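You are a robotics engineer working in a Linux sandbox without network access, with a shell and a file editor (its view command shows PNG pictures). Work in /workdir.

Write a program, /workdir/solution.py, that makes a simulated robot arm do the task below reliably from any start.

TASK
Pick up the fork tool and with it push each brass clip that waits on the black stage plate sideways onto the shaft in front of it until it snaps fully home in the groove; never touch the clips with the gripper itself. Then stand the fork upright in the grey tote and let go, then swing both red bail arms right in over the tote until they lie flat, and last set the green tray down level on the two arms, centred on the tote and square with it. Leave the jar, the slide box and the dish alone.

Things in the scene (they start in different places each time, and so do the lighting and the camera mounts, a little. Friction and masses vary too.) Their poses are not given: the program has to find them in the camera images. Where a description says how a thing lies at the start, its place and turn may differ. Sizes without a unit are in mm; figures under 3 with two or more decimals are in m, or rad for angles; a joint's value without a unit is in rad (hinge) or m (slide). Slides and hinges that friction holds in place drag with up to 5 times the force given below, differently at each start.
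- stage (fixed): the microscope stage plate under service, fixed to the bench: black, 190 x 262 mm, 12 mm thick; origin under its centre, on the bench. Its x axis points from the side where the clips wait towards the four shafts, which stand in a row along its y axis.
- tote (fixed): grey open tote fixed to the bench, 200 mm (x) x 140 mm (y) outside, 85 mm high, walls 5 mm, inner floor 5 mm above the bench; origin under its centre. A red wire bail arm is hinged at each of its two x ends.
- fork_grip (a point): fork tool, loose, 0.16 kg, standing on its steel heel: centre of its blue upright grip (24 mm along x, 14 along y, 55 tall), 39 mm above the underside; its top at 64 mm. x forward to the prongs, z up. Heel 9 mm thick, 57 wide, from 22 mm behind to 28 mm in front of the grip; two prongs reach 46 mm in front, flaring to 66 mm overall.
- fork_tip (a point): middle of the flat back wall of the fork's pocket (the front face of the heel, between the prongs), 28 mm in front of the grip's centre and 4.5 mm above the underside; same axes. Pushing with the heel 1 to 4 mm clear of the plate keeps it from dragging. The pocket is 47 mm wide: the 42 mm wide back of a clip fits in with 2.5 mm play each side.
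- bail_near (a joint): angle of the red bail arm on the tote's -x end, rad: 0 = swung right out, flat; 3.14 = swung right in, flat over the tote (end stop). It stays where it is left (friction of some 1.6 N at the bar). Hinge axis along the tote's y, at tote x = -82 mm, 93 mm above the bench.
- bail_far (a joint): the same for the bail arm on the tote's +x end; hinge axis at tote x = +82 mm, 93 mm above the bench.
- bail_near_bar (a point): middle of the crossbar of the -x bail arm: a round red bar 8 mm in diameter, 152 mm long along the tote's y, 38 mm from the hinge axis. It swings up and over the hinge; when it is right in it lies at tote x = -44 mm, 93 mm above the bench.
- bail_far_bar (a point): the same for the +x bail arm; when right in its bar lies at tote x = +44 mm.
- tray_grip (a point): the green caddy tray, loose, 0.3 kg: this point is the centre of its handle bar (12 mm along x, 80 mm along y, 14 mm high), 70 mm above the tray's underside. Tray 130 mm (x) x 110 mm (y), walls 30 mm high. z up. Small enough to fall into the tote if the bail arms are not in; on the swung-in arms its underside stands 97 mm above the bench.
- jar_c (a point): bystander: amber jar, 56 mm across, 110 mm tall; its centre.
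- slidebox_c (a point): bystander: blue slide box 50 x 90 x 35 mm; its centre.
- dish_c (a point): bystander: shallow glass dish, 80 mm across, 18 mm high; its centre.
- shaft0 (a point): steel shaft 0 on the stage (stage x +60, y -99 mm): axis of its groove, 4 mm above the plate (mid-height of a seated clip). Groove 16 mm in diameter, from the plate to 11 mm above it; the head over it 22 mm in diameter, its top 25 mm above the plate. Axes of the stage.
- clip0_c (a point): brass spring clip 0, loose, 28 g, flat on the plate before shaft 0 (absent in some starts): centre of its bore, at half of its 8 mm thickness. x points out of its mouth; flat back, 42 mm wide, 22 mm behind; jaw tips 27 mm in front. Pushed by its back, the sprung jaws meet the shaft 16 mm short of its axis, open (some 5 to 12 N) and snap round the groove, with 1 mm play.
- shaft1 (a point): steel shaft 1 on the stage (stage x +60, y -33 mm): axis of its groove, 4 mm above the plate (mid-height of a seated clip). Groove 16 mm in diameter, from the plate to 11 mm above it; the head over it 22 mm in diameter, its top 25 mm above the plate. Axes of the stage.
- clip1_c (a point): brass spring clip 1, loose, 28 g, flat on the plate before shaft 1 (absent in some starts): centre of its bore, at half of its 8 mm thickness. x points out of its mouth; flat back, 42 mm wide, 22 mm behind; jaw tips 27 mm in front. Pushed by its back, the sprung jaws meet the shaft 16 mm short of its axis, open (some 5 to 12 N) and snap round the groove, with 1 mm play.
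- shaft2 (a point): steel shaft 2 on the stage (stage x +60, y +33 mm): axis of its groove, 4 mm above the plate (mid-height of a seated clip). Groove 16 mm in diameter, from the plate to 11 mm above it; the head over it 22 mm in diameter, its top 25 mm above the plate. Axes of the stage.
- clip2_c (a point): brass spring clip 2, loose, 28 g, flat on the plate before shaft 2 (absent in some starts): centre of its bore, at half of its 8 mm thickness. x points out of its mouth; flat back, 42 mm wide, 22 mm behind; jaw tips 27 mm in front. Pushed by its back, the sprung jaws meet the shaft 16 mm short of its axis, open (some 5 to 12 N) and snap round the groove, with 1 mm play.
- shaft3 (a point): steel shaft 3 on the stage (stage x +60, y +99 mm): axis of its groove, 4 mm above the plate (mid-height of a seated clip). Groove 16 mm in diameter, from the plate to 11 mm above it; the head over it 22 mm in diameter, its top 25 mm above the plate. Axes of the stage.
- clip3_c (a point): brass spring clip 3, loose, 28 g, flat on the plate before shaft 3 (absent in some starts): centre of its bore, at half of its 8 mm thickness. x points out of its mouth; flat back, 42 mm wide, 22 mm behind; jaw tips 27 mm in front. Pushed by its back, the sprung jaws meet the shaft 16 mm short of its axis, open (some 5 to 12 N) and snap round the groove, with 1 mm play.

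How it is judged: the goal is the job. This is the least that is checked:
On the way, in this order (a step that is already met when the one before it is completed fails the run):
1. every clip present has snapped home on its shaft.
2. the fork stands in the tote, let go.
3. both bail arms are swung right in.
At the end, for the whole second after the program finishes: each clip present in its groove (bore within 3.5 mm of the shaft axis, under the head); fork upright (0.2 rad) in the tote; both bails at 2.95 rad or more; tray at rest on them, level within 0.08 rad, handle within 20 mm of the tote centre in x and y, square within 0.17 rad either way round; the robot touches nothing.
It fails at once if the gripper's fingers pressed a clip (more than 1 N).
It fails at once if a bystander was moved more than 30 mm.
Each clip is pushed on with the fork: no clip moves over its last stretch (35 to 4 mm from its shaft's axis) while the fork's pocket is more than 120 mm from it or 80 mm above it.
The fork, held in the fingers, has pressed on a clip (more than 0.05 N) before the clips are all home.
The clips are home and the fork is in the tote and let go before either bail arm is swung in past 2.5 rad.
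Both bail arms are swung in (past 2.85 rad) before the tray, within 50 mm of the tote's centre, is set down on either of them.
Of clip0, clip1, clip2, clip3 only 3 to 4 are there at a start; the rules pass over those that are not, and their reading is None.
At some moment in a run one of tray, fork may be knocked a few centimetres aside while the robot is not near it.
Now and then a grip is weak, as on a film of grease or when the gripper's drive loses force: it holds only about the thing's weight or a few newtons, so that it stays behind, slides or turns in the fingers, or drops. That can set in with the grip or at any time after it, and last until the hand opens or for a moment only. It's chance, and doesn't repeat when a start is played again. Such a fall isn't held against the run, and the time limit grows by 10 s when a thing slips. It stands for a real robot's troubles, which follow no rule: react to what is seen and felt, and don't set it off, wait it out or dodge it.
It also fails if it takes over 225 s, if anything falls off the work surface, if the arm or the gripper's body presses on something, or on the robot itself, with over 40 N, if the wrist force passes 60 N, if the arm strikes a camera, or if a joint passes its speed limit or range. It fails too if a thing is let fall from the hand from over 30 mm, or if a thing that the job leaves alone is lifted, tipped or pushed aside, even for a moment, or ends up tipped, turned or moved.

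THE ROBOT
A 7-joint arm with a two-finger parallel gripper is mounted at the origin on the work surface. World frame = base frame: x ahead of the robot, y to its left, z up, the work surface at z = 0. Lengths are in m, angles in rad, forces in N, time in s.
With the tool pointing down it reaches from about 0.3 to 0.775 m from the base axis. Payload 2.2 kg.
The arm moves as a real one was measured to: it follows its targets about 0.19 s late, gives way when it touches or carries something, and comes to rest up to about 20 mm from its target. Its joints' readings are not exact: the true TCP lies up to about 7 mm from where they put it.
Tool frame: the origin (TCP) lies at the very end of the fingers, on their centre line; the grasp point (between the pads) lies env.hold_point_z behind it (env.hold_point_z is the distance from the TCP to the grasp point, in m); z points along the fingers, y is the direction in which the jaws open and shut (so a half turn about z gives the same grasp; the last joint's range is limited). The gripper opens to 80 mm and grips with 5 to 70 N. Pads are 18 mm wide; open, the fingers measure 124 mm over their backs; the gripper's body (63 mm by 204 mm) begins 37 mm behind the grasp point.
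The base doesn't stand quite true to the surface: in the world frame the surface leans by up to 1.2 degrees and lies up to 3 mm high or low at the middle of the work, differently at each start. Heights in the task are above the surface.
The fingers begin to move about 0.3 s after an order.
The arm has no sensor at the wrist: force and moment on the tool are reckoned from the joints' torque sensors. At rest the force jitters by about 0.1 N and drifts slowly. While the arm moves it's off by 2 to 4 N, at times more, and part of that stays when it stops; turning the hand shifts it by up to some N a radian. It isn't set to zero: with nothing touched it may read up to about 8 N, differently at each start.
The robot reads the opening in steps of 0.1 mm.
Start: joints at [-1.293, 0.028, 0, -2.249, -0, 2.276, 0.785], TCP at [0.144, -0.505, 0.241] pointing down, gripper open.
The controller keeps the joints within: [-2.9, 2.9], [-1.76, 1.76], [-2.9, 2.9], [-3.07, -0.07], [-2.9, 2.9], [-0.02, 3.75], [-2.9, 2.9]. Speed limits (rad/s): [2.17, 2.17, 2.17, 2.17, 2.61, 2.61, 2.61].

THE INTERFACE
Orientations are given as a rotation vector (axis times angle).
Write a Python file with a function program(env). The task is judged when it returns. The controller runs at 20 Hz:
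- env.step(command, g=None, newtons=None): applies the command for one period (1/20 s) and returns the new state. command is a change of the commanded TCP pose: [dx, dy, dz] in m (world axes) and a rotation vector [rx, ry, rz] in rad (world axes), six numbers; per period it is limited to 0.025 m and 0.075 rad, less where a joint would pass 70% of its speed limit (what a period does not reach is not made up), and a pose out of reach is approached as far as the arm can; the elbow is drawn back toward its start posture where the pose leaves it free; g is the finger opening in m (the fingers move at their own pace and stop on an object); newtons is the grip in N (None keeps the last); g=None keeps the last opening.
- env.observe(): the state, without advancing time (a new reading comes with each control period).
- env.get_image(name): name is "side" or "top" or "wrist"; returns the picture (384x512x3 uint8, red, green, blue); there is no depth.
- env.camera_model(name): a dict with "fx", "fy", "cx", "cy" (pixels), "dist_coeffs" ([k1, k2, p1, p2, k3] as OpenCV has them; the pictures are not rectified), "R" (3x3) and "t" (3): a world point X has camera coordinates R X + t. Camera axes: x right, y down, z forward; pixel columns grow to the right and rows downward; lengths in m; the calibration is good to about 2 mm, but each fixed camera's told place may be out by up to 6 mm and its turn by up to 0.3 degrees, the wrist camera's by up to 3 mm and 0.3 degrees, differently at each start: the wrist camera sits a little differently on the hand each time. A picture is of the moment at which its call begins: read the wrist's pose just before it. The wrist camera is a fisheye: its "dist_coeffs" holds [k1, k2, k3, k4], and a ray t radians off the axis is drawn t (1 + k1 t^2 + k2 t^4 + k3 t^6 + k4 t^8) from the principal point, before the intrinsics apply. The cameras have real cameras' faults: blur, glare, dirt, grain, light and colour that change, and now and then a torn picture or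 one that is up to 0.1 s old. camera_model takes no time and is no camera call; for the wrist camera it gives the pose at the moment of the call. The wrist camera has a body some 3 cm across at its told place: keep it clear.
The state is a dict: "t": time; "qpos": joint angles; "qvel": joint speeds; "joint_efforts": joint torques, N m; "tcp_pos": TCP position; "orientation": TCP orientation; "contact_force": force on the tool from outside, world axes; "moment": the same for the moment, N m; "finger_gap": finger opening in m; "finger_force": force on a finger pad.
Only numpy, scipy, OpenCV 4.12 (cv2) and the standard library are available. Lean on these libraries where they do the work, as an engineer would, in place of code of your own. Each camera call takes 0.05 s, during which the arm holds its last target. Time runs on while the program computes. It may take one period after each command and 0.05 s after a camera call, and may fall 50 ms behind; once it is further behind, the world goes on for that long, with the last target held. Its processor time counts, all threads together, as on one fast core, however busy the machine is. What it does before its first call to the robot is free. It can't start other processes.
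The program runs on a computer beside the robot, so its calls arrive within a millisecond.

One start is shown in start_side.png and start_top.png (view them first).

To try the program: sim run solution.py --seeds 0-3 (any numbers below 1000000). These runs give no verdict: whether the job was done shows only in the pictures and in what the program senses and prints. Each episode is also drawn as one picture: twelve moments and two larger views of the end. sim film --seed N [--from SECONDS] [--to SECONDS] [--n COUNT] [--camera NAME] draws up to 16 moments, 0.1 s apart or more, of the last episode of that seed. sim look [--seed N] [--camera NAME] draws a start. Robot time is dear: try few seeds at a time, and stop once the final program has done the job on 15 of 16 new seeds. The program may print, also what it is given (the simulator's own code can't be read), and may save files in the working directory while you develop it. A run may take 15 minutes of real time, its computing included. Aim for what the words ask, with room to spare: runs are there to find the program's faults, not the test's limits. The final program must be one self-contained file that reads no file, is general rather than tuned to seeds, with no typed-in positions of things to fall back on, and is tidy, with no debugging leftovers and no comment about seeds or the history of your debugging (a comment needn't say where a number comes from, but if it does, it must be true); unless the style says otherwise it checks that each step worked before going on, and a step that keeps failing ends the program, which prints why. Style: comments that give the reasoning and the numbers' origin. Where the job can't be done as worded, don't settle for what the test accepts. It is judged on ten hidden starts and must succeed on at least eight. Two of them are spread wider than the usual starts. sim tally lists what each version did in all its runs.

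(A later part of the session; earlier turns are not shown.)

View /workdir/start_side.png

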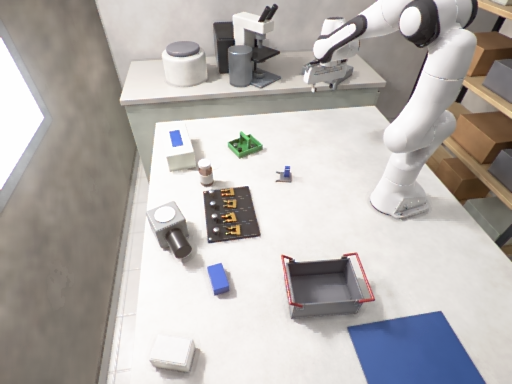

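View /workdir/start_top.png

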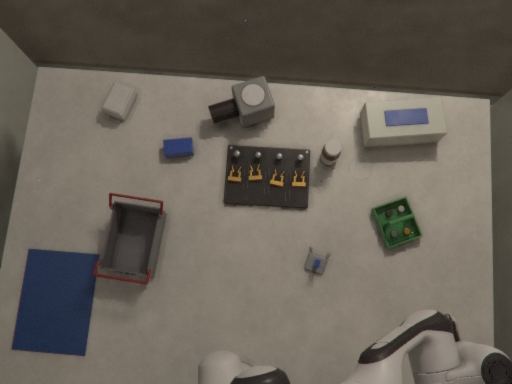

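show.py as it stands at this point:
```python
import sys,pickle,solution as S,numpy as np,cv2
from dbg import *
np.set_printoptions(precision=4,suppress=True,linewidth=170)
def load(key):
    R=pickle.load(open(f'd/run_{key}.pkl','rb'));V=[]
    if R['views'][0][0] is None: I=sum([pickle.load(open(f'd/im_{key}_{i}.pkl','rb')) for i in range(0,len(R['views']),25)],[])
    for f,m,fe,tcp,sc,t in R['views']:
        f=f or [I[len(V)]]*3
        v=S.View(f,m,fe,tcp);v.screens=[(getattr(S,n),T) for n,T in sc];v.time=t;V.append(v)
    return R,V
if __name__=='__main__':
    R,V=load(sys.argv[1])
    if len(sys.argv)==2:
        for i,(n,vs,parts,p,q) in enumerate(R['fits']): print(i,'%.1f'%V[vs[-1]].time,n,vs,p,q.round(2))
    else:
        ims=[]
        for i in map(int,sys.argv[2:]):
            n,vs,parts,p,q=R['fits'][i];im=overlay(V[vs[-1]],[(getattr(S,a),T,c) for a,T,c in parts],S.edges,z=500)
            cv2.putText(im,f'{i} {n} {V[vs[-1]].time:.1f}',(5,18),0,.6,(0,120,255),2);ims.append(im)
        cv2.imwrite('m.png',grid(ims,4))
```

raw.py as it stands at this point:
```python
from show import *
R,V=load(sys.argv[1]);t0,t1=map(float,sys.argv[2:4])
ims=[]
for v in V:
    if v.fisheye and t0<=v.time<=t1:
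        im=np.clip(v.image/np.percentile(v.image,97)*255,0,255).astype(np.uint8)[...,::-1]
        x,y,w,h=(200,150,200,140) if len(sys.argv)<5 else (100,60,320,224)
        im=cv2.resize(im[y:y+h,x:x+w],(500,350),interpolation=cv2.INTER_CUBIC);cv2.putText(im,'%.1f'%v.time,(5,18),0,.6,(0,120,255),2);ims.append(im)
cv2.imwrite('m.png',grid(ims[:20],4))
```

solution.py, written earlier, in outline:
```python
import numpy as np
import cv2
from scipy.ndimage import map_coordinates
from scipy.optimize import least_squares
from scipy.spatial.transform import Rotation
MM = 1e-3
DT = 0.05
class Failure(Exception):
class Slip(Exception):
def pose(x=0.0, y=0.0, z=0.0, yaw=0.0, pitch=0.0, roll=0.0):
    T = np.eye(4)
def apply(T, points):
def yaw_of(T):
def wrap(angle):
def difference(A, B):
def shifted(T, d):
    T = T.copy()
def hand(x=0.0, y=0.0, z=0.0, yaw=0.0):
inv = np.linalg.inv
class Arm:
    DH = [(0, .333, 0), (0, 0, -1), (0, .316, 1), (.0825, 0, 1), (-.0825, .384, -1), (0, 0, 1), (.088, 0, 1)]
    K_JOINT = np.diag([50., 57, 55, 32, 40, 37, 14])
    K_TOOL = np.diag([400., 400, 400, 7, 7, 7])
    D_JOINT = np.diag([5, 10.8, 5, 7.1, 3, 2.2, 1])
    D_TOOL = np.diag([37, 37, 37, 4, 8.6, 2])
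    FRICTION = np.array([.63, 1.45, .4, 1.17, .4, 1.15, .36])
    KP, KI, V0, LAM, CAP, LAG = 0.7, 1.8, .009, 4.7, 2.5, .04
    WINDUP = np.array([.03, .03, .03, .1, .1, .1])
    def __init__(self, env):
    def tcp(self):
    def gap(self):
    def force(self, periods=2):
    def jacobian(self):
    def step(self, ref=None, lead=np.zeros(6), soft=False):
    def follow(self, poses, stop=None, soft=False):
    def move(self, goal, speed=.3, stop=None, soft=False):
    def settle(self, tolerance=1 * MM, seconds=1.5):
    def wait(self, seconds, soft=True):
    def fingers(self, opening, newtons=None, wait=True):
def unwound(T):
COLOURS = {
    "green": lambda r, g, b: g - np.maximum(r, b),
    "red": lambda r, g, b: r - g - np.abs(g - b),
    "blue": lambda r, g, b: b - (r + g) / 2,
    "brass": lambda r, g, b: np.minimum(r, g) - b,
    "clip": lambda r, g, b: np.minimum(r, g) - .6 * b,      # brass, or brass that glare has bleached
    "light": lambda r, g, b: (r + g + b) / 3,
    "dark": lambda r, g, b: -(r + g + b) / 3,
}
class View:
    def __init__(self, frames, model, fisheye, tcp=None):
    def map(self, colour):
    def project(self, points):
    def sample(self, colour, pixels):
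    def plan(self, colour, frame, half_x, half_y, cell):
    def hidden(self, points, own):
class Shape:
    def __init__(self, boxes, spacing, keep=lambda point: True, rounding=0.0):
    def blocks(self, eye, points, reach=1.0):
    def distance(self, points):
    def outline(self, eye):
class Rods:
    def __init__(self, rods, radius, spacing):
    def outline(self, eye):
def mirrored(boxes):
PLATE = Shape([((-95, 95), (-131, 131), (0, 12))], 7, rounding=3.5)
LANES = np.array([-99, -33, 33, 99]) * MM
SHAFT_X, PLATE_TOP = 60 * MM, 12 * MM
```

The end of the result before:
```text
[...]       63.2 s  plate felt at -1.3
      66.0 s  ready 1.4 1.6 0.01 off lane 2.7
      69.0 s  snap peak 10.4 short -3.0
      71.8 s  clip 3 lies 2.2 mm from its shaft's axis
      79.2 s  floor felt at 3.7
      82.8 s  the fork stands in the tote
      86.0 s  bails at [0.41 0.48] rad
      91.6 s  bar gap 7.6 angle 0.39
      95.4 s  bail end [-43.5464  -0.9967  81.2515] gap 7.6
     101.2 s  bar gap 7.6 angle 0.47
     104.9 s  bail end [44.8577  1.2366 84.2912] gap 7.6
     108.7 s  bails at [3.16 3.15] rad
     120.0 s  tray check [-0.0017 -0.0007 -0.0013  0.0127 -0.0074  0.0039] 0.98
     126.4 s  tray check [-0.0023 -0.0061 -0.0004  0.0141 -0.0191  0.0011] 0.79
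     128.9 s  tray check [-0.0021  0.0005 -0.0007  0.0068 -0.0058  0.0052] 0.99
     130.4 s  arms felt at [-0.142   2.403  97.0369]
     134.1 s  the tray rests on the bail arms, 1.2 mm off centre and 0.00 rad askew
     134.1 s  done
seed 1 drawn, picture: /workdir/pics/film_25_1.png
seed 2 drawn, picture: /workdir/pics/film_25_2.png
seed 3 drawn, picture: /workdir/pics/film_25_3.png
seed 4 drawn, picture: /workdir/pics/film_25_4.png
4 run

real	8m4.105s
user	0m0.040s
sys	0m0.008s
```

```bash
cd /workdir; python3 show.py 377160 | head -75; python3 raw.py 377160 5 70 w
```

View /workdir/m.png

```text
0 0.0 calibrate [0] [-0.0023 -0.0007 -0.001 ] [0.92]
1 5.8 measure_tote [2] [ 0.0054 -0.0018  0.0009 -0.0325  0.0356  0.5563] [1. 1.]
2 5.8 measure_tote [2] [ 0.0059 -0.0019  0.0002 -0.0324  0.0777  0.5911] [1. 1.]
3 8.3 measure_stage [3] [ 0.     -0.0023 -0.0017 -0.0579 -0.0119 -0.0054] [0.99]
4 8.3 measure_clip [3] [-0.012  -0.0993 -0.1514] [1.]
5 8.3 measure_clip [3] [ 0.002  -0.037   0.0122] [0.99]
6 8.3 measure_clip [3] [-0.0048  0.0346  0.2076] [1.]
7 8.3 measure_clip [3] [-0.0079  0.1011 -0.081 ] [0.99]
8 10.6 measure_grip [4] [ 0.0008 -0.0001 -0.0004 -0.0009  0.0004  0.0001] [1.]
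9 10.6 measure_grip [4] [ 0.0011 -0.0003 -0.0004 -0.7809 -0.0069  0.0088] [1.]
10 10.6 measure_grip [4] [-0.0014 -0.0002 -0.0002  1.2614  0.027   0.0076] [0.81]
11 10.6 measure_grip [4] [-0.0003 -0.0012 -0.0004  0.7923  0.0055 -0.0086] [1.]
12 12.9 measure_grip [4, 5] [ 0.0021 -0.0004 -0.003  -0.1261 -0.0031  0.0072] [0.91]
13 12.9 measure_fork [4, 5] [-0.0014 -0.0001  0.1088] [0.49]
14 12.9 measure_grip [4, 5] [-0.0004  0.0008  0.0008 -0.0002 -0.0025  0.0036] [0.93]
15 15.9 measure_grip [6] [ 0.0005 -0.002  -0.0002  0.0468 -0.0005  0.0006] [0.9]
16 15.9 measure_fork [6] [-0.0012  0.0025 -0.0377] [0.54]
17 15.9 measure_grip [6] [ 0.0003 -0.0009 -0.0008  0.     -0.0002  0.0005] [0.88]
18 18.1 measure_grip [7] [ 0.0003  0.002  -0.0013  0.0022  0.0024  0.0692] [0.97]
19 18.1 measure_grip [7] [ 0.0002 -0.0007 -0.0006  0.0312 -0.0006  0.0005] [0.86]
20 18.1 measure_fork [7] [-0.0012  0.0034 -0.018 ] [0.51]
21 18.1 measure_grip [7] [ 0.0002 -0.0004 -0.0004  0.     -0.0005  0.0005] [0.86]
22 20.7 measure_grip [8] [ 0.0001  0.0024 -0.0032  0.0036  0.0037  0.0799] [0.91]
23 20.7 measure_grip [8] [ 0.0001 -0.0009 -0.0024  0.0377 -0.      0.0003] [0.84]
24 20.7 measure_fork [8] [-0.0012  0.0039 -0.052 ] [0.85]
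25 20.7 measure_grip [8] [ 0.0003 -0.0009 -0.0007  0.      0.0002  0.0003] [0.84]
26 20.7 measure_stage [8] [-0.0051  0.0056 -0.0004  0.0081 -0.0049  0.0005] [0.74]
27 20.7 measure_clip [8] [-0.0074 -0.1001 -0.1542] [0.97]
28 20.7 measure_clip [8] [ 0.007  -0.0379  0.011 ] [0.97]
29 26.2 measure_grip [9] [-0.0001  0.0021 -0.003   0.0036  0.0047  0.0583] [0.93]
30 26.2 measure_grip [9] [-0.     -0.0001 -0.0022  0.0335  0.0003  0.0004] [0.86]
31 26.2 measure_fork [9] [-0.0019  0.0034 -0.0381] [0.67]
32 26.2 measure_grip [9] [ 0.0001 -0.0004 -0.0004  0.      0.0006  0.0003] [0.86]
33 26.2 measure_stage [9] [ 0.0034 -0.001   0.0003 -0.0003 -0.0033 -0.0003] [0.9]
34 26.2 measure_clip [9] [ 0.0203 -0.0915  0.0109] [0.89]
35 31.7 measure_grip [10] [ 0.0001  0.0023 -0.0032  0.0054  0.0042  0.0767] [0.91]
36 31.7 measure_grip [10] [ 0.     -0.0005 -0.0021  0.0661 -0.      0.0004] [0.84]
37 31.7 measure_fork [10] [-0.0012  0.0037 -0.0763] [0.87]
38 31.7 measure_grip [10] [ 0.0004 -0.001  -0.0009  0.0001  0.0003  0.0003] [0.84]
39 31.7 measure_stage [10] [-0.0032  0.0014 -0.0002  0.0009 -0.0045 -0.0005] [0.84]
40 31.7 measure_clip [10] [-0.0406 -0.1149  0.1325] [0.25]
41 34.5 measure_grip [11] [ 0.0001  0.0026 -0.003   0.0041  0.0038  0.0815] [0.91]
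42 34.5 measure_grip [11] [ 0.0001 -0.0007 -0.0022  0.0373 -0.      0.0003] [0.84]
43 34.5 measure_fork [11] [-0.0012  0.0036 -0.0431] [0.74]
44 34.5 measure_grip [11] [ 0.0003 -0.0009 -0.0007  0.      0.0001  0.0003] [0.86]
45 34.5 measure_stage [11] [-0.0002  0.0009  0.0002 -0.0003 -0.0029  0.0004] [0.9]
46 34.5 measure_clip [11] [ 0.0635 -0.0973 -0.0148] [0.83]
47 34.5 measure_clip [11] [ 0.0159 -0.0281  0.6744] [0.95]
48 37.7 measure_grip [12] [-0.0018  0.003  -0.0008 -0.0005  0.0063  0.0055] [0.92]
49 37.7 measure_grip [12] [-0.0019  0.0034 -0.0001 -0.0061  0.0011 -0.0002] [0.96]
50 37.7 measure_fork [12] [-0.0001  0.0006 -0.0076] [0.93]
51 37.7 measure_grip [12] [-0.0001  0.0003  0.0004  0.      0.001  -0.0003] [0.98]
52 37.7 measure_stage [12] [ 0.0007 -0.0032  0.0018 -0.0051 -0.0023  0.0005] [0.85]
53 37.7 measure_clip [12] [ 0.0153 -0.0267  0.6797] [0.97]
54 37.7 measure_clip [12] [-0.0003  0.0347  0.2024] [0.97]
55 43.1 measure_grip [13] [-0.0001  0.0025 -0.0027  0.0034  0.0043  0.0748] [0.9]
56 43.1 measure_grip [13] [-0.0006  0.0007 -0.0009  0.0116  0.      0.0003] [0.83]
57 43.1 measure_fork [13] [-0.0015  0.003  -0.0235] [0.79]
58 43.1 measure_grip [13] [-0.0001  0.0002  0.0001  0.      0.0002  0.0004] [0.83]
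59 43.1 measure_stage [13] [ 0.0035  0.0014 -0.001   0.0047  0.0012  0.0003] [0.94]
60 43.1 measure_clip [13] [ 0.027  -0.0318  0.0546] [0.87]
61 48.2 measure_grip [14] [ 0.0002  0.002  -0.0035  0.0034  0.0033  0.0658] [0.88]
62 48.2 measure_grip [14] [ 0.0002 -0.0006 -0.0027  0.0405 -0.0001  0.0004] [0.84]
63 48.2 measure_fork [14] [-0.0016  0.0033 -0.0433] [0.89]
64 48.2 measure_grip [14] [ 0.0002 -0.0008 -0.0007  0.      0.0002  0.0003] [0.84]
65 48.2 measure_stage [14] [-0.0025 -0.0007  0.0016 -0.0025 -0.0001  0.0001] [0.87]
66 48.2 measure_clip [14] [ 0.0629 -0.0301  0.0189] [0.77]
67 50.6 measure_grip [15] [ 0.0002  0.0023 -0.0035  0.0041  0.0033  0.0791] [0.88]
68 50.6 measure_grip [15] [ 0.0002 -0.0009 -0.0027  0.0373 -0.0001  0.0003] [0.83]
69 50.6 measure_fork [15] [-0.0012  0.0037 -0.0495] [0.84]
70 50.6 measure_grip [15] [ 0.0003 -0.0009 -0.0007  0.      0.0001  0.0003] [0.84]
71 50.6 measure_stage [15] [-0.0001  0.0003  0.0014 -0.0011 -0.0002 -0.0002] [0.95]
72 50.6 measure_clip [15] [-0.0009  0.0361  0.2128] [0.96]
73 50.6 measure_clip [15] [-0.0041  0.1018 -0.0874] [0.98]
74 56.9 measure_grip [16] [ 0.0008 -0.0017 -0.0006  0.0043  0.0006 -0.0042] [1.]
Traceback (most recent call last):
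  File "/workdir/show.py", line 14, in <module>
    for i,(n,vs,parts,p,q) in enumerate(R['fits']): print(i,'%.1f'%V[vs[-1]].time,n,vs,p,q.round(2))
                                                    ~~~~~^^^^^^^^^^^^^^^^^^^^^^^^^^^^^^^^^^^^^^^^^^^
BrokenPipeError: [Errno 32] Broken pipe
```

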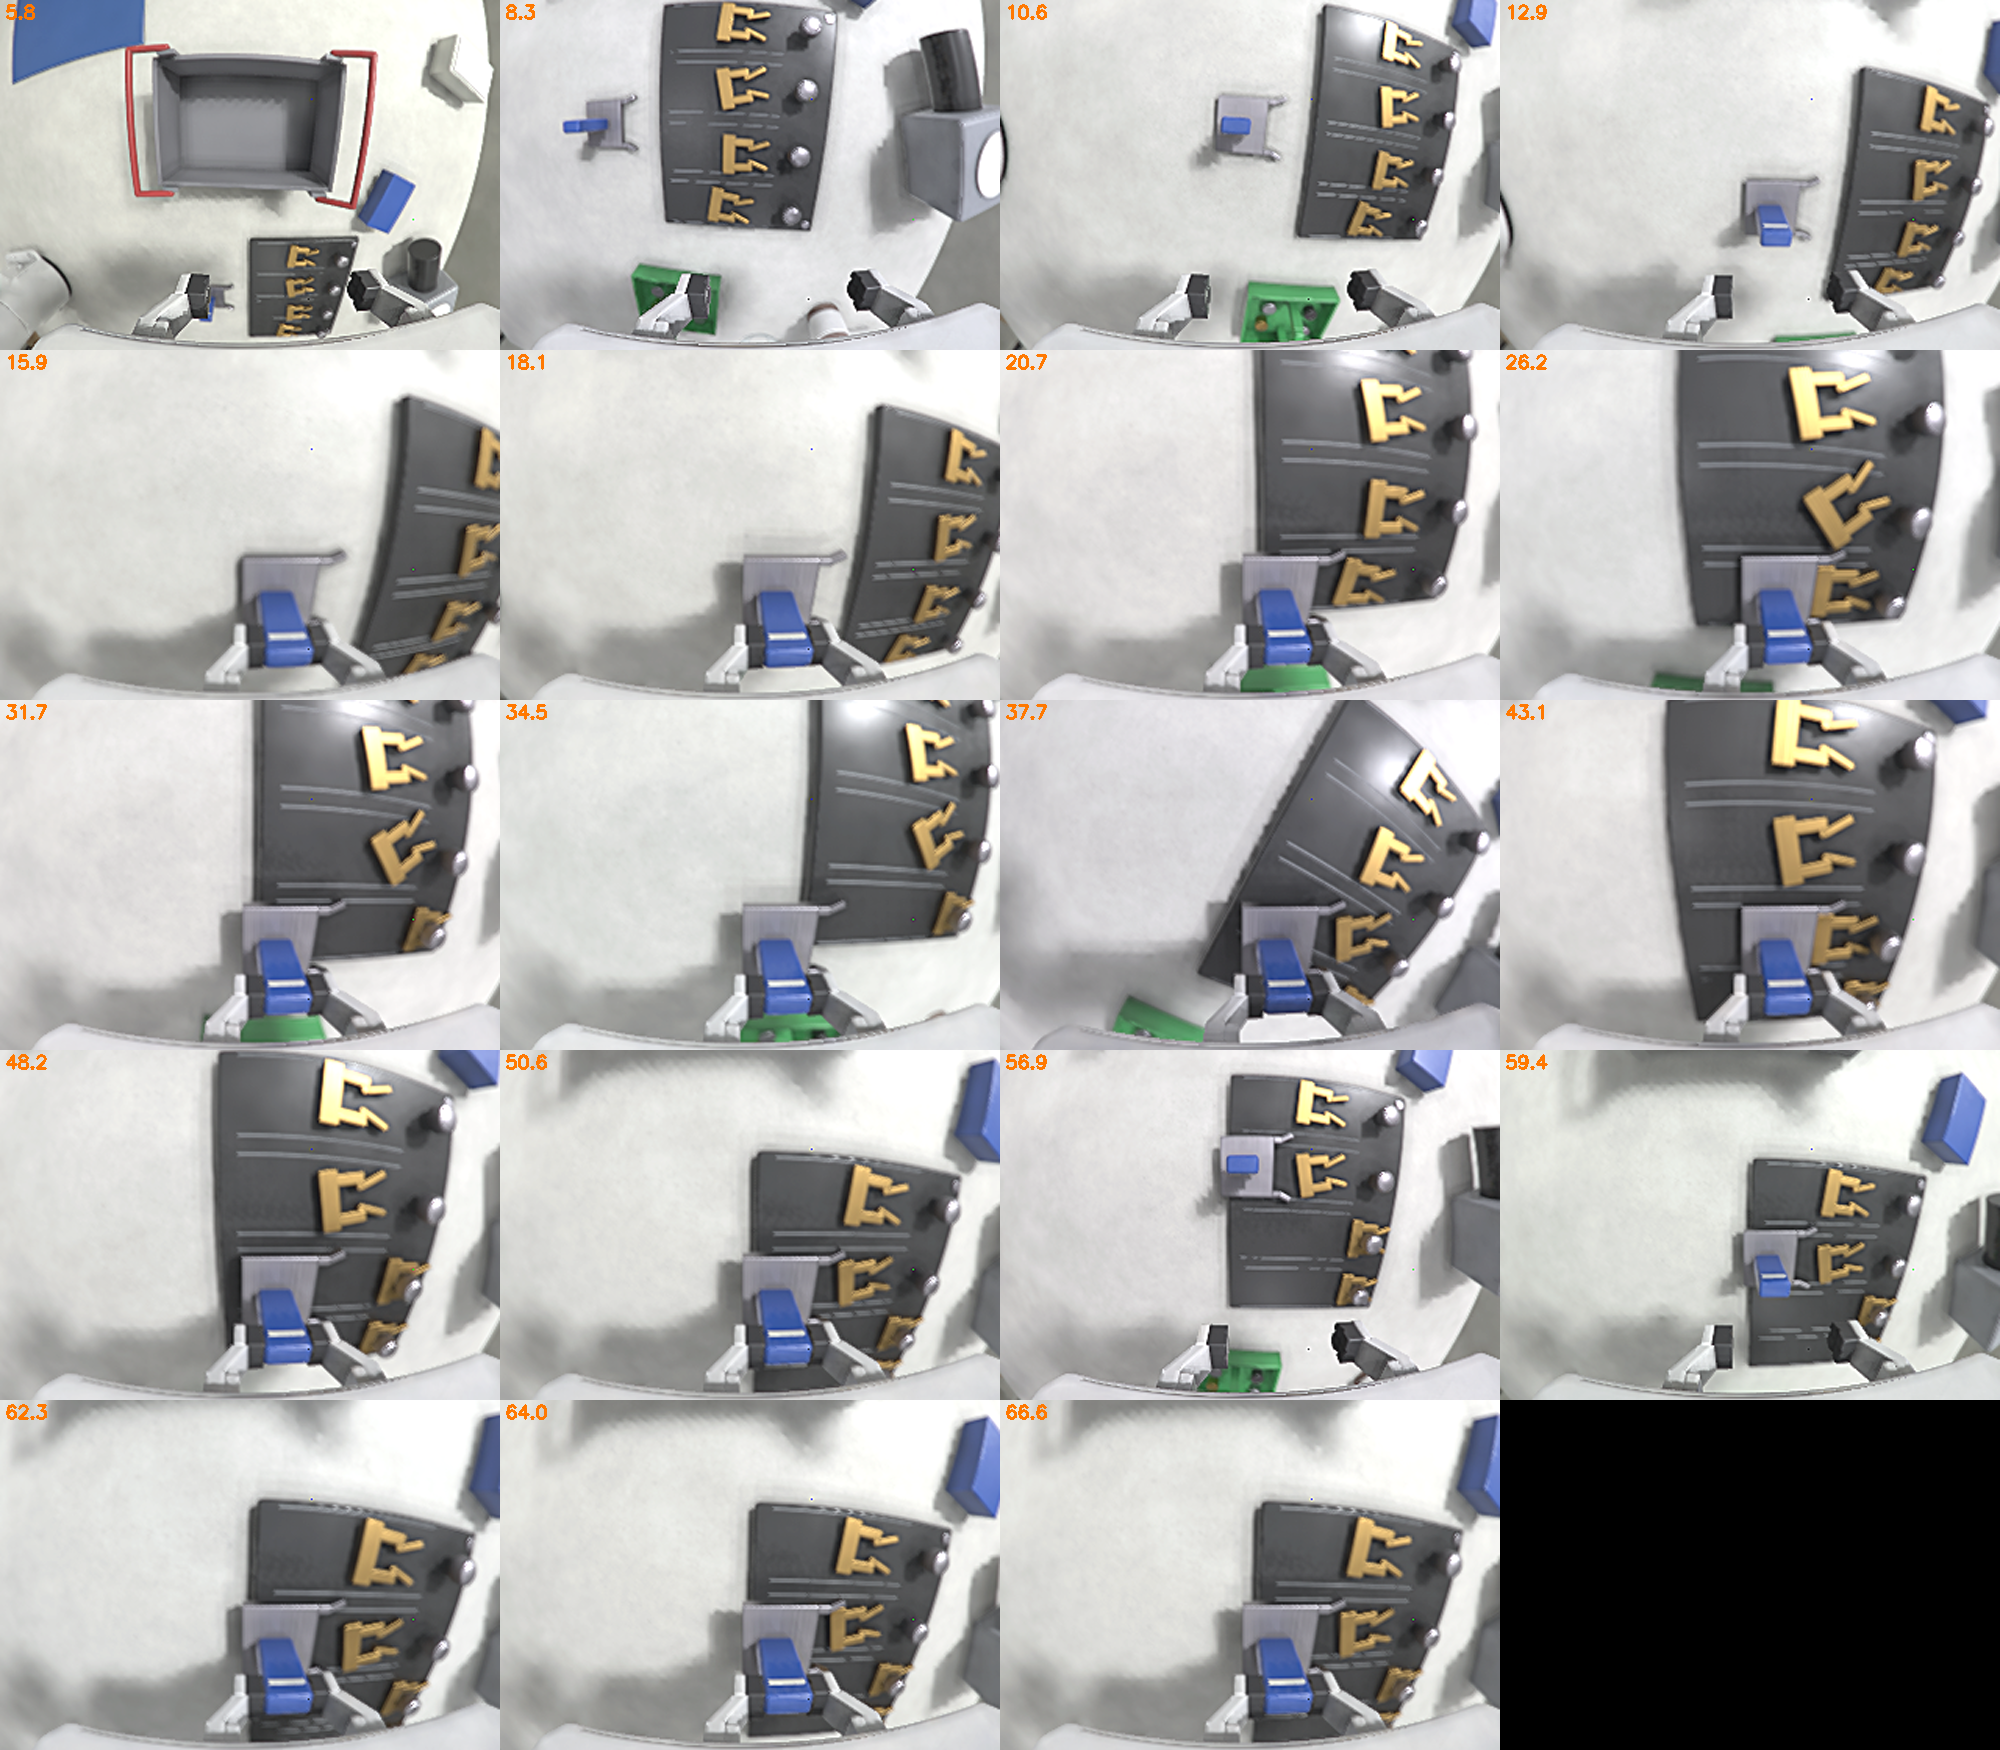

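```bash
cd /workdir; python3 show.py 377160 17 16 18 21 22 24 25 26 49 50 51 65 71 40 46 66
```

View /workdir/m.png

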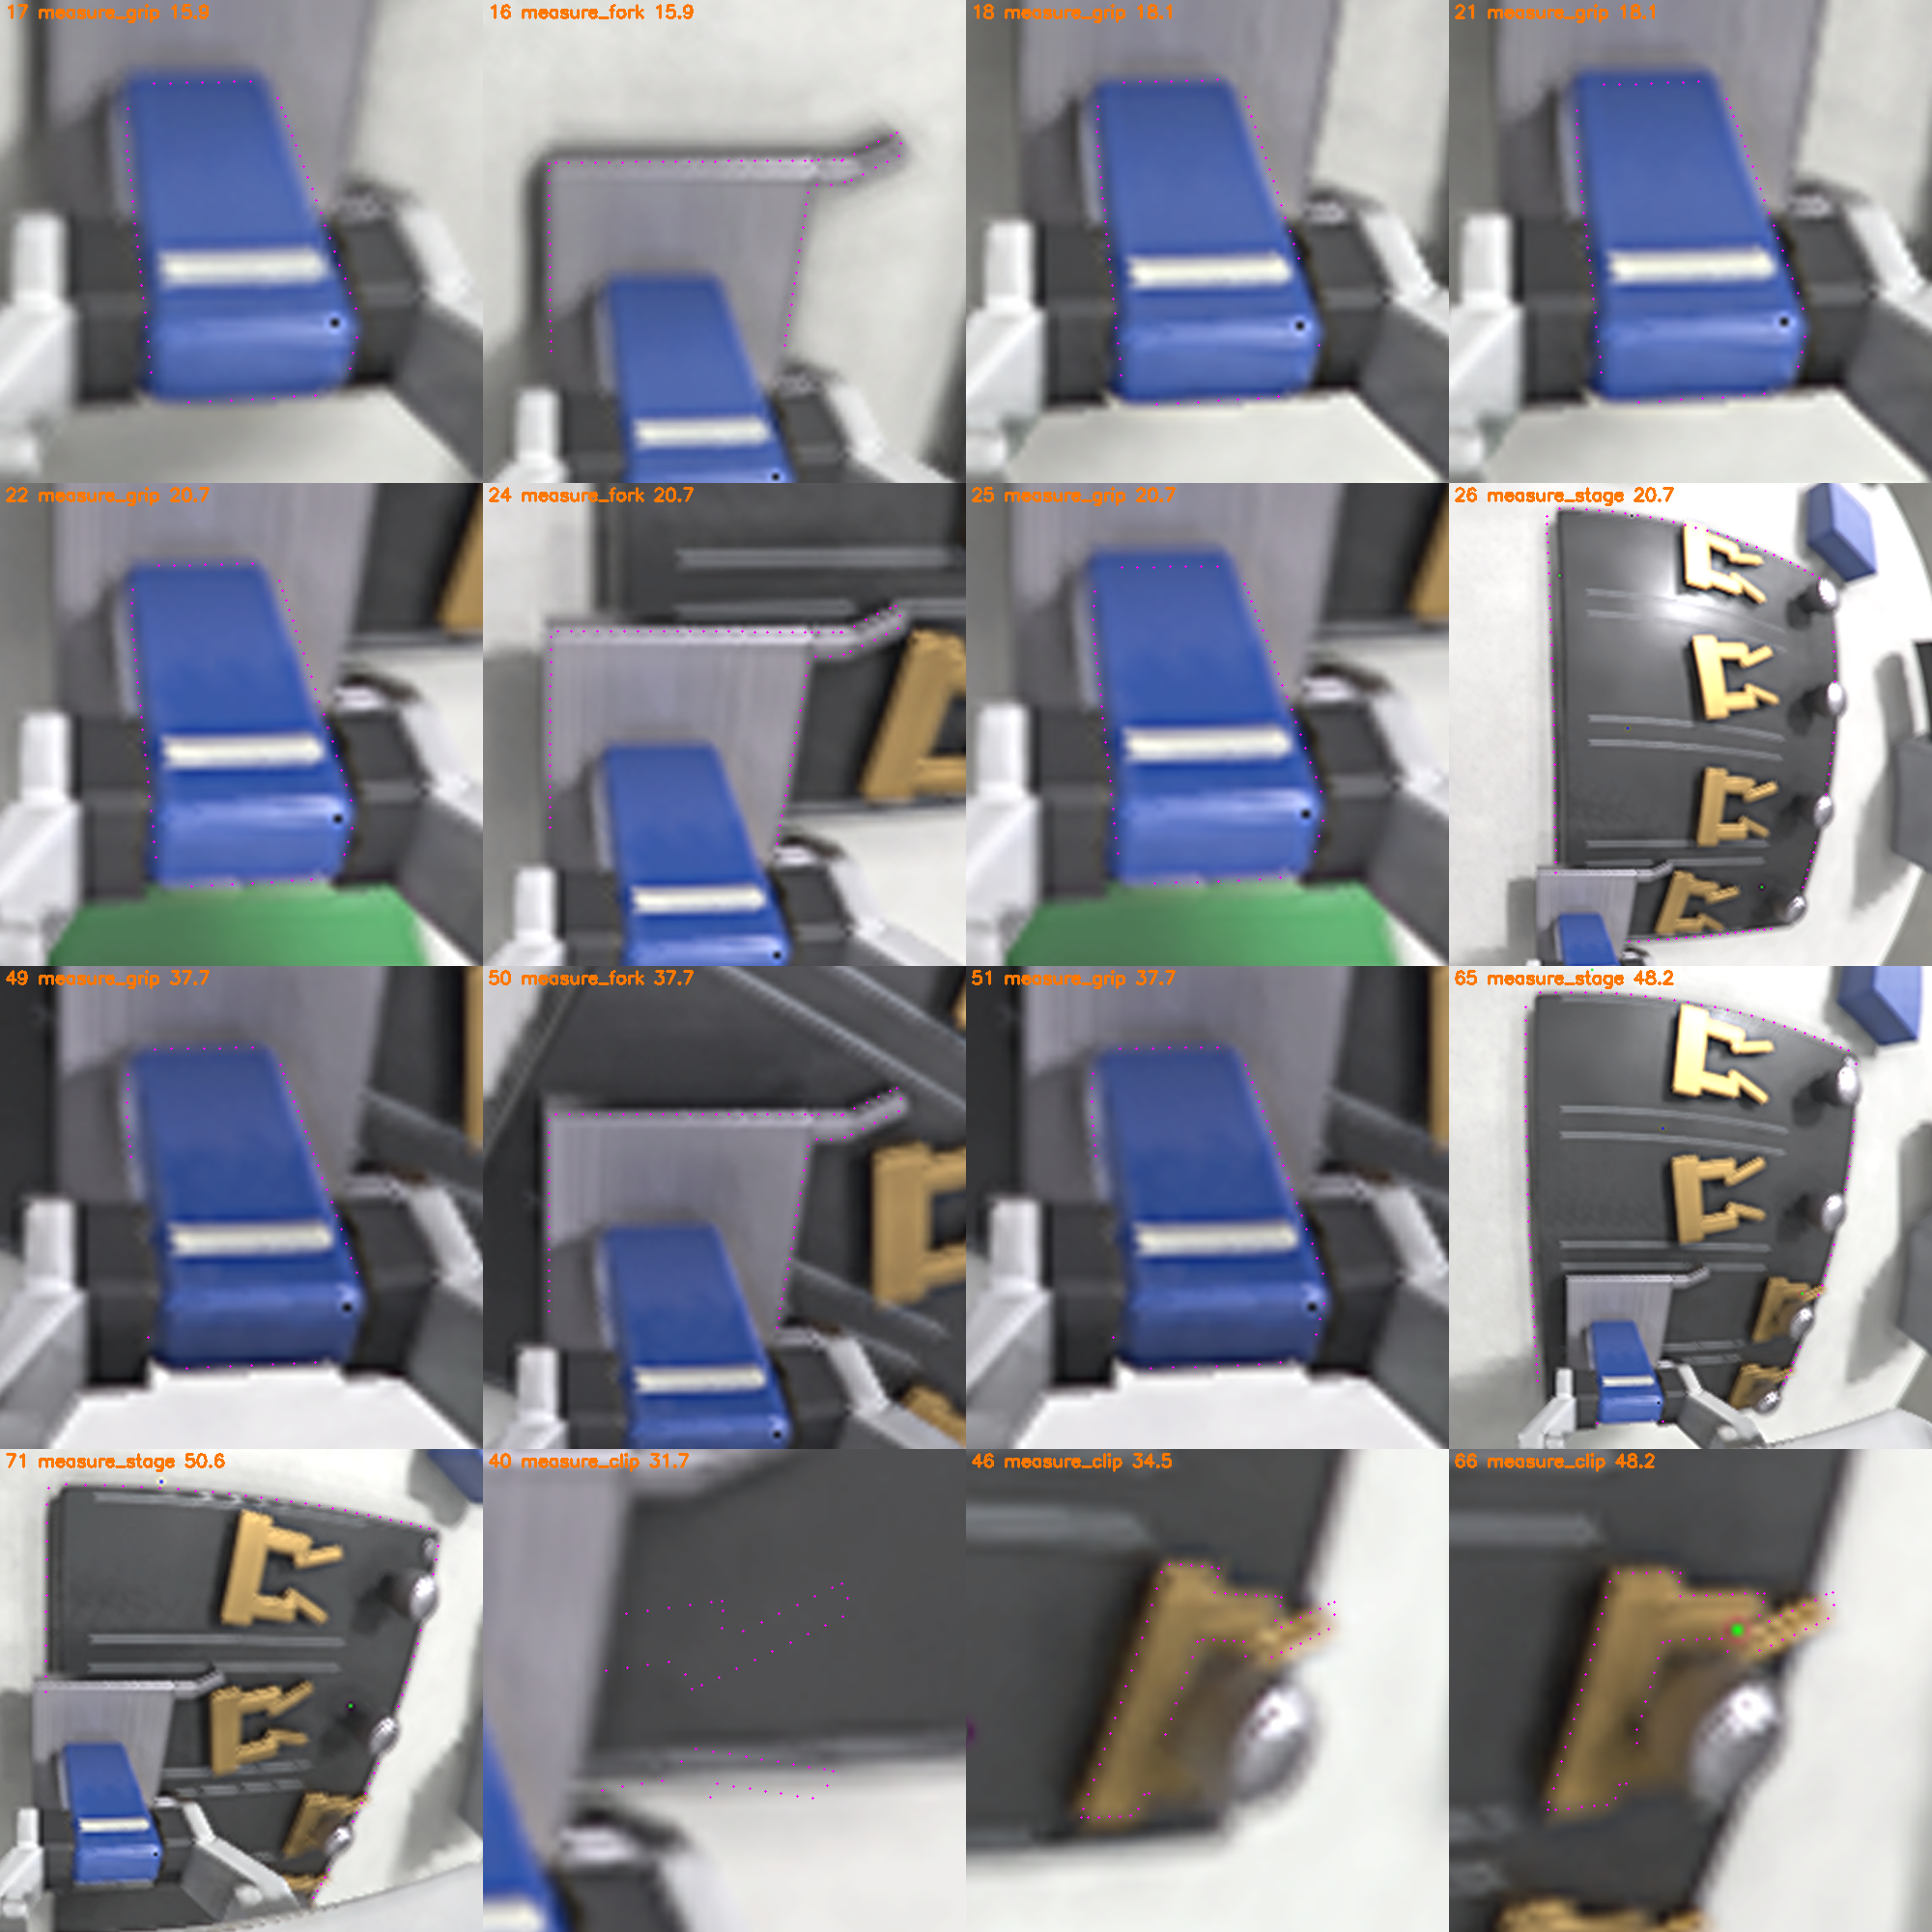

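```bash
cd /workdir; cat > t20.py <<'E'
from show import *
from solution import *
N=inv(hand(z=.043,yaw=np.pi/2))
ENDS=Shape([GRIP_BOX],1.5,keep=lambda p:abs(p[0])<8.9,rounding=3)
class Rings:
    def __init__(s,z,r):
        a=np.linspace(0,2*np.pi,40,endpoint=False);o=np.c_[np.cos(a),np.sin(a),0*a];s.o=np.tile(o,(4,1));s.t=np.cross([0,0,1],s.o);s.p=np.vstack([o*r+[.06,y,z] for y in LANES])
    def outline(s,e): return s.p,s.t,s.o
for key in (144357,53796,377160,719056):
  R,V=load(key);print(key)
  S0=R['fits'][3][2][0][1];v=V[3];v.screens=v.screens[:3]
  for z in (.033,.035):
    p,q=fit([v],lambda p:[(Rings(z,.011),S0@pose(*p),'light')],np.zeros(4),[.005,.005,.005,.02],(3,2,2));print(' heads',z,p,q)
  ks=[k for k,v in enumerate(V) if any(s is GRIP for s,T in v.screens)]
  out=[]
  for k in ks[:14]:
    v=V[k];old=inv(N)@inv(v.tcp)@[T for s,T in v.screens if s is GRIP][0];v.screens=v.screens[:3];T=v.tcp@N@pose(yaw=yaw_of(old))
    p,q=fit([v],lambda p:[(ENDS,T@pose(0,*p),'blue')],[0,0],[.005,.007],(8,4,2,2),bloom=.01)
    h,qh=fit([v],lambda h:[(HEEL,T@pose(0,*p)@pose(h[0],h[1],0,h[2]),'light')],[0,0,0],[.001,.001,.05],(4,3,2,2))
    print('  %.1f'%v.time,(old[:3,3]*1e3).round(1),(p*1e3).round(1),q.round(2),(h[:2]*1e3).round(1),round(h[2]+yaw_of(old),3),qh.round(2))
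E
python3 t20.py
```

```text
144357
 heads 0.033 [0.0004 0.0004 0.0038 0.0003] [0.9938]
 heads 0.035 [0.0004 0.0004 0.0018 0.0003] [0.9938]
  31.6 [-1.7  0.8  1. ] [1.2 1.4] [1.] [-0.2  0.9] 0.042 [0.21]
  35.9 [-1.5 -0.2 -0.2] [-0.3 -0.3] [1.] [-0.9  0.4] 0.005 [0.69]
  41.1 [-1.5 -0.2 -0.1] [-0.   0.1] [1.] [-1.5  0.6] -0.001 [0.88]
  46.8 [-1.5 -0.2 -0.2] [-0.1 -0.2] [1.] [-1.   0.5] 0.002 [0.69]
  49.9 [-1.5 -0.5 -0.5] [-0.4 -0.4] [1.] [-0.9  0.4] 0.005 [0.74]
  54.8 [-1.8  0.4  1.1] [0.7 1.4] [1.] [-1.6  0.3] 0.001 [0.81]
  60.9 [-1.4 -0.7 -0.6] [-0.7 -0.6] [1.] [-0.8  0.6] 0.004 [0.72]
  63.9 [-1.5 -0.2 -0.2] [-0.1 -0.1] [1.] [-0.9 -0. ] 0.01 [0.54]
  66.5 [-1.7  0.3  1. ] [0.4 1.1] [1.] [-1.2  0.1] 0.009 [0.71]
  71.3 [-1.7  0.2  0.9] [0.4 1.1] [1.] [-1.5  0.5] 0.005 [0.76]
  77.2 [-1.7  0.1  0.7] [0.3 0.9] [1.] [-1.2  0.2] 0.007 [0.72]
  80.1 [-1.6 -0.   0.3] [0.3 0.6] [1.] [-1.1 -0.1] 0.009 [0.5]
  85.5 [-1.5  0.1  0.6] [0.5 0.9] [1.] [-1.3 -0.4] 0.017 [0.53]
53796
 heads 0.033 [ 0.0005  0.0003  0.0021 -0.0012] [1.]
 heads 0.035 [ 0.0005  0.0003  0.0002 -0.001 ] [1.]
  20.2 [-0.9 -0.6 -1.5] [-0.1 -1.1] [1.] [-0.8  1.5] -0.091 [0.25]
  24.4 [-1.2  0.3 -0.1] [0.5 0.1] [1.] [-1.2  0.3] -0.014 [0.72]
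  29.5 [-1.1 -0.  -0.3] [1.2 0.7] [1.] [-1.5  0.1] -0.009 [0.72]
  35.6 [-1.4  0.7  0.4] [1.1 0.8] [1.] [-1.5  0.1] -0.01 [0.69]
  38.0 [-1.2  0.3  0. ] [0.9 0.6] [1.] [-1.4  0.1] -0.011 [0.72]
  43.5 [-0.8 -0.8  1.4] [2.4 4. ] [1.] [-1.4  0.3] -0.009 [0.75]
  49.5 [-1.3  0.6  1.9] [1.2 2.5] [1.] [-1.5  0.7] -0.015 [0.69]
  52.3 [-1.5  0.9  2.7] [1.9 3.6] [1.] [-1.8  0.6] -0.016 [0.7]
  57.6 [-0.9 -0.4  1.7] [2.  3.7] [1.] [-1.4  0.5] -0.009 [0.73]
  63.9 [-1.4  0.6  2.5] [1.8 3.5] [1.] [-1.8  0.6] -0.014 [0.7]
  66.3 [-1.4  0.8  2.7] [1.8 3.6] [1.] [-1.7  0.8] -0.012 [0.9]
  72.2 [-1.5  0.9  2.7] [2.2 3.8] [1.] [-1.5  0.3] -0.007 [0.75]
  78.3 [-1.4  0.7  2.5] [1.8 3.5] [1.] [-1.7  0.8] -0.01 [0.9]
  84.3 [-1.7  0.9  2.9] [1.6 3.6] [1.] [-1.4 -0.7] -0.008 [0.9]
377160
 heads 0.033 [0.0003 0.     0.0025 0.0046] [0.8938]
 heads 0.035 [0.0003 0.     0.0006 0.0048] [0.8938]
  18.1 [ 1.2 -4.1 -2. ] [0.6 1.7] [1.] [-0.8  1. ] 0.012 [0.5]
  20.7 [ 1.2 -4.7 -4.2] [1.2 0.6] [1.] [-1.5  1.1] -0.008 [0.84]
  26.2 [ 0.9 -3.5 -3.6] [ 0.5 -0.3] [1.] [-1.7  1.4] -0.0 [0.74]
  31.7 [ 1.2 -4.4 -4.1] [1.1 0.5] [1.] [-1.4  1.1] -0.007 [0.84]
  34.5 [ 1.2 -4.5 -3.9] [1.5 1. ] [1.] [-1.3  0.8] -0.002 [0.73]
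  37.7 [-1.3  0.8 -0.7] [ 0.6 -0.9] [1.] [-1.2  0.5] -0.004 [0.93]
  43.1 [ 0.1 -2.  -1.8] [1.4 1. ] [1.] [-1.8  1. ] -0.008 [0.74]
  48.2 [ 1.2 -4.3 -4.4] [ 0.4 -0.6] [1.] [-1.5  1.1] -0.003 [0.95]
  50.6 [ 1.3 -4.7 -4.5] [1.  0.1] [1.] [-1.4  1. ] -0.011 [0.84]
  64.0 [ 1.2 -3.5 -3.8] [2.8 1.4] [1.] [-1.4  1. ] -0.005 [0.72]
  66.6 [ 1.3 -3.8 -4. ] [2.6 1.2] [1.] [-1.5  0.9] -0.014 [0.82]
  91.1 [ 1.4 -4.5 -4.6] [2.3 0.9] [1.] [-1.3  1.2] -0.009 [0.74]
  93.6 [ 1.5 -4.6 -4.8] [2.1 0.7] [1.] [-1.4  1.1] -0.02 [0.87]
  106.0 [ 1.3 -3.9 -3.9] [2.8 1.7] [1.] [-1.3  1. ] -0.005 [0.74]
719056
 heads 0.033 [ 0.0003 -0.      0.0038  0.0016] [1.]
 heads 0.035 [ 0.0003 -0.      0.0018  0.0016] [1.]
  18.7 [-1.7  2.   2.5] [1.9 2.3] [1.] [-0.5  1.6] 0.055 [0.22]
  22.0 [-1.1  0.7  1.2] [1.4 1.7] [1.] [-0.8  0.6] -0.014 [0.7]
  27.5 [-1.4  1.1  1.2] [1.3 1.3] [1.] [-2.1  0.5] -0.007 [0.92]
  32.4 [-1.4  1.3  1.7] [1.7 2. ] [1.] [-0.8  0.5] -0.013 [0.7]
  34.5 [-1.8  2.1  2.4] [2.2 2.5] [1.] [-1.8 -0.6] 0.002 [0.92]
  39.2 [-1.7  1.8  2.8] [2.7 3.6] [1.] [-2.2  0.1] -0.008 [0.82]
  44.2 [-1.7  1.7  2.1] [1.8 2.2] [1.] [-1.7 -0.2] -0.0 [0.93]
  46.7 [-1.6  1.5  2.3] [1.8 2.5] [1.] [-1.   0.5] -0.013 [0.7]
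  52.9 [-1.7  1.6  2.7] [1.9 2.9] [1.] [-2.1  0.3] -0.005 [0.76]
  58.2 [-1.7  2.   3.1] [2.2 3.4] [1.] [-1.3  0.6] -0.012 [0.68]
  61.6 [-1.2  1.1  1.7] [2.4 3. ] [1.] [-1.8  3.2] -0.002 [0.91]
  66.0 [-1.6  2.2  3.2] [2.5 3.5] [1.] [-2.   3.3] 0.001 [0.72]
  71.7 [-1.4  1.5  2.6] [2.3 3.3] [1.] [-1.9  3.6] 0.005 [0.91]
  76.7 [-0.8  0.3  2. ] [1.2 2.6] [1.] [-1.1  0.1] 0.001 [0.77]
```

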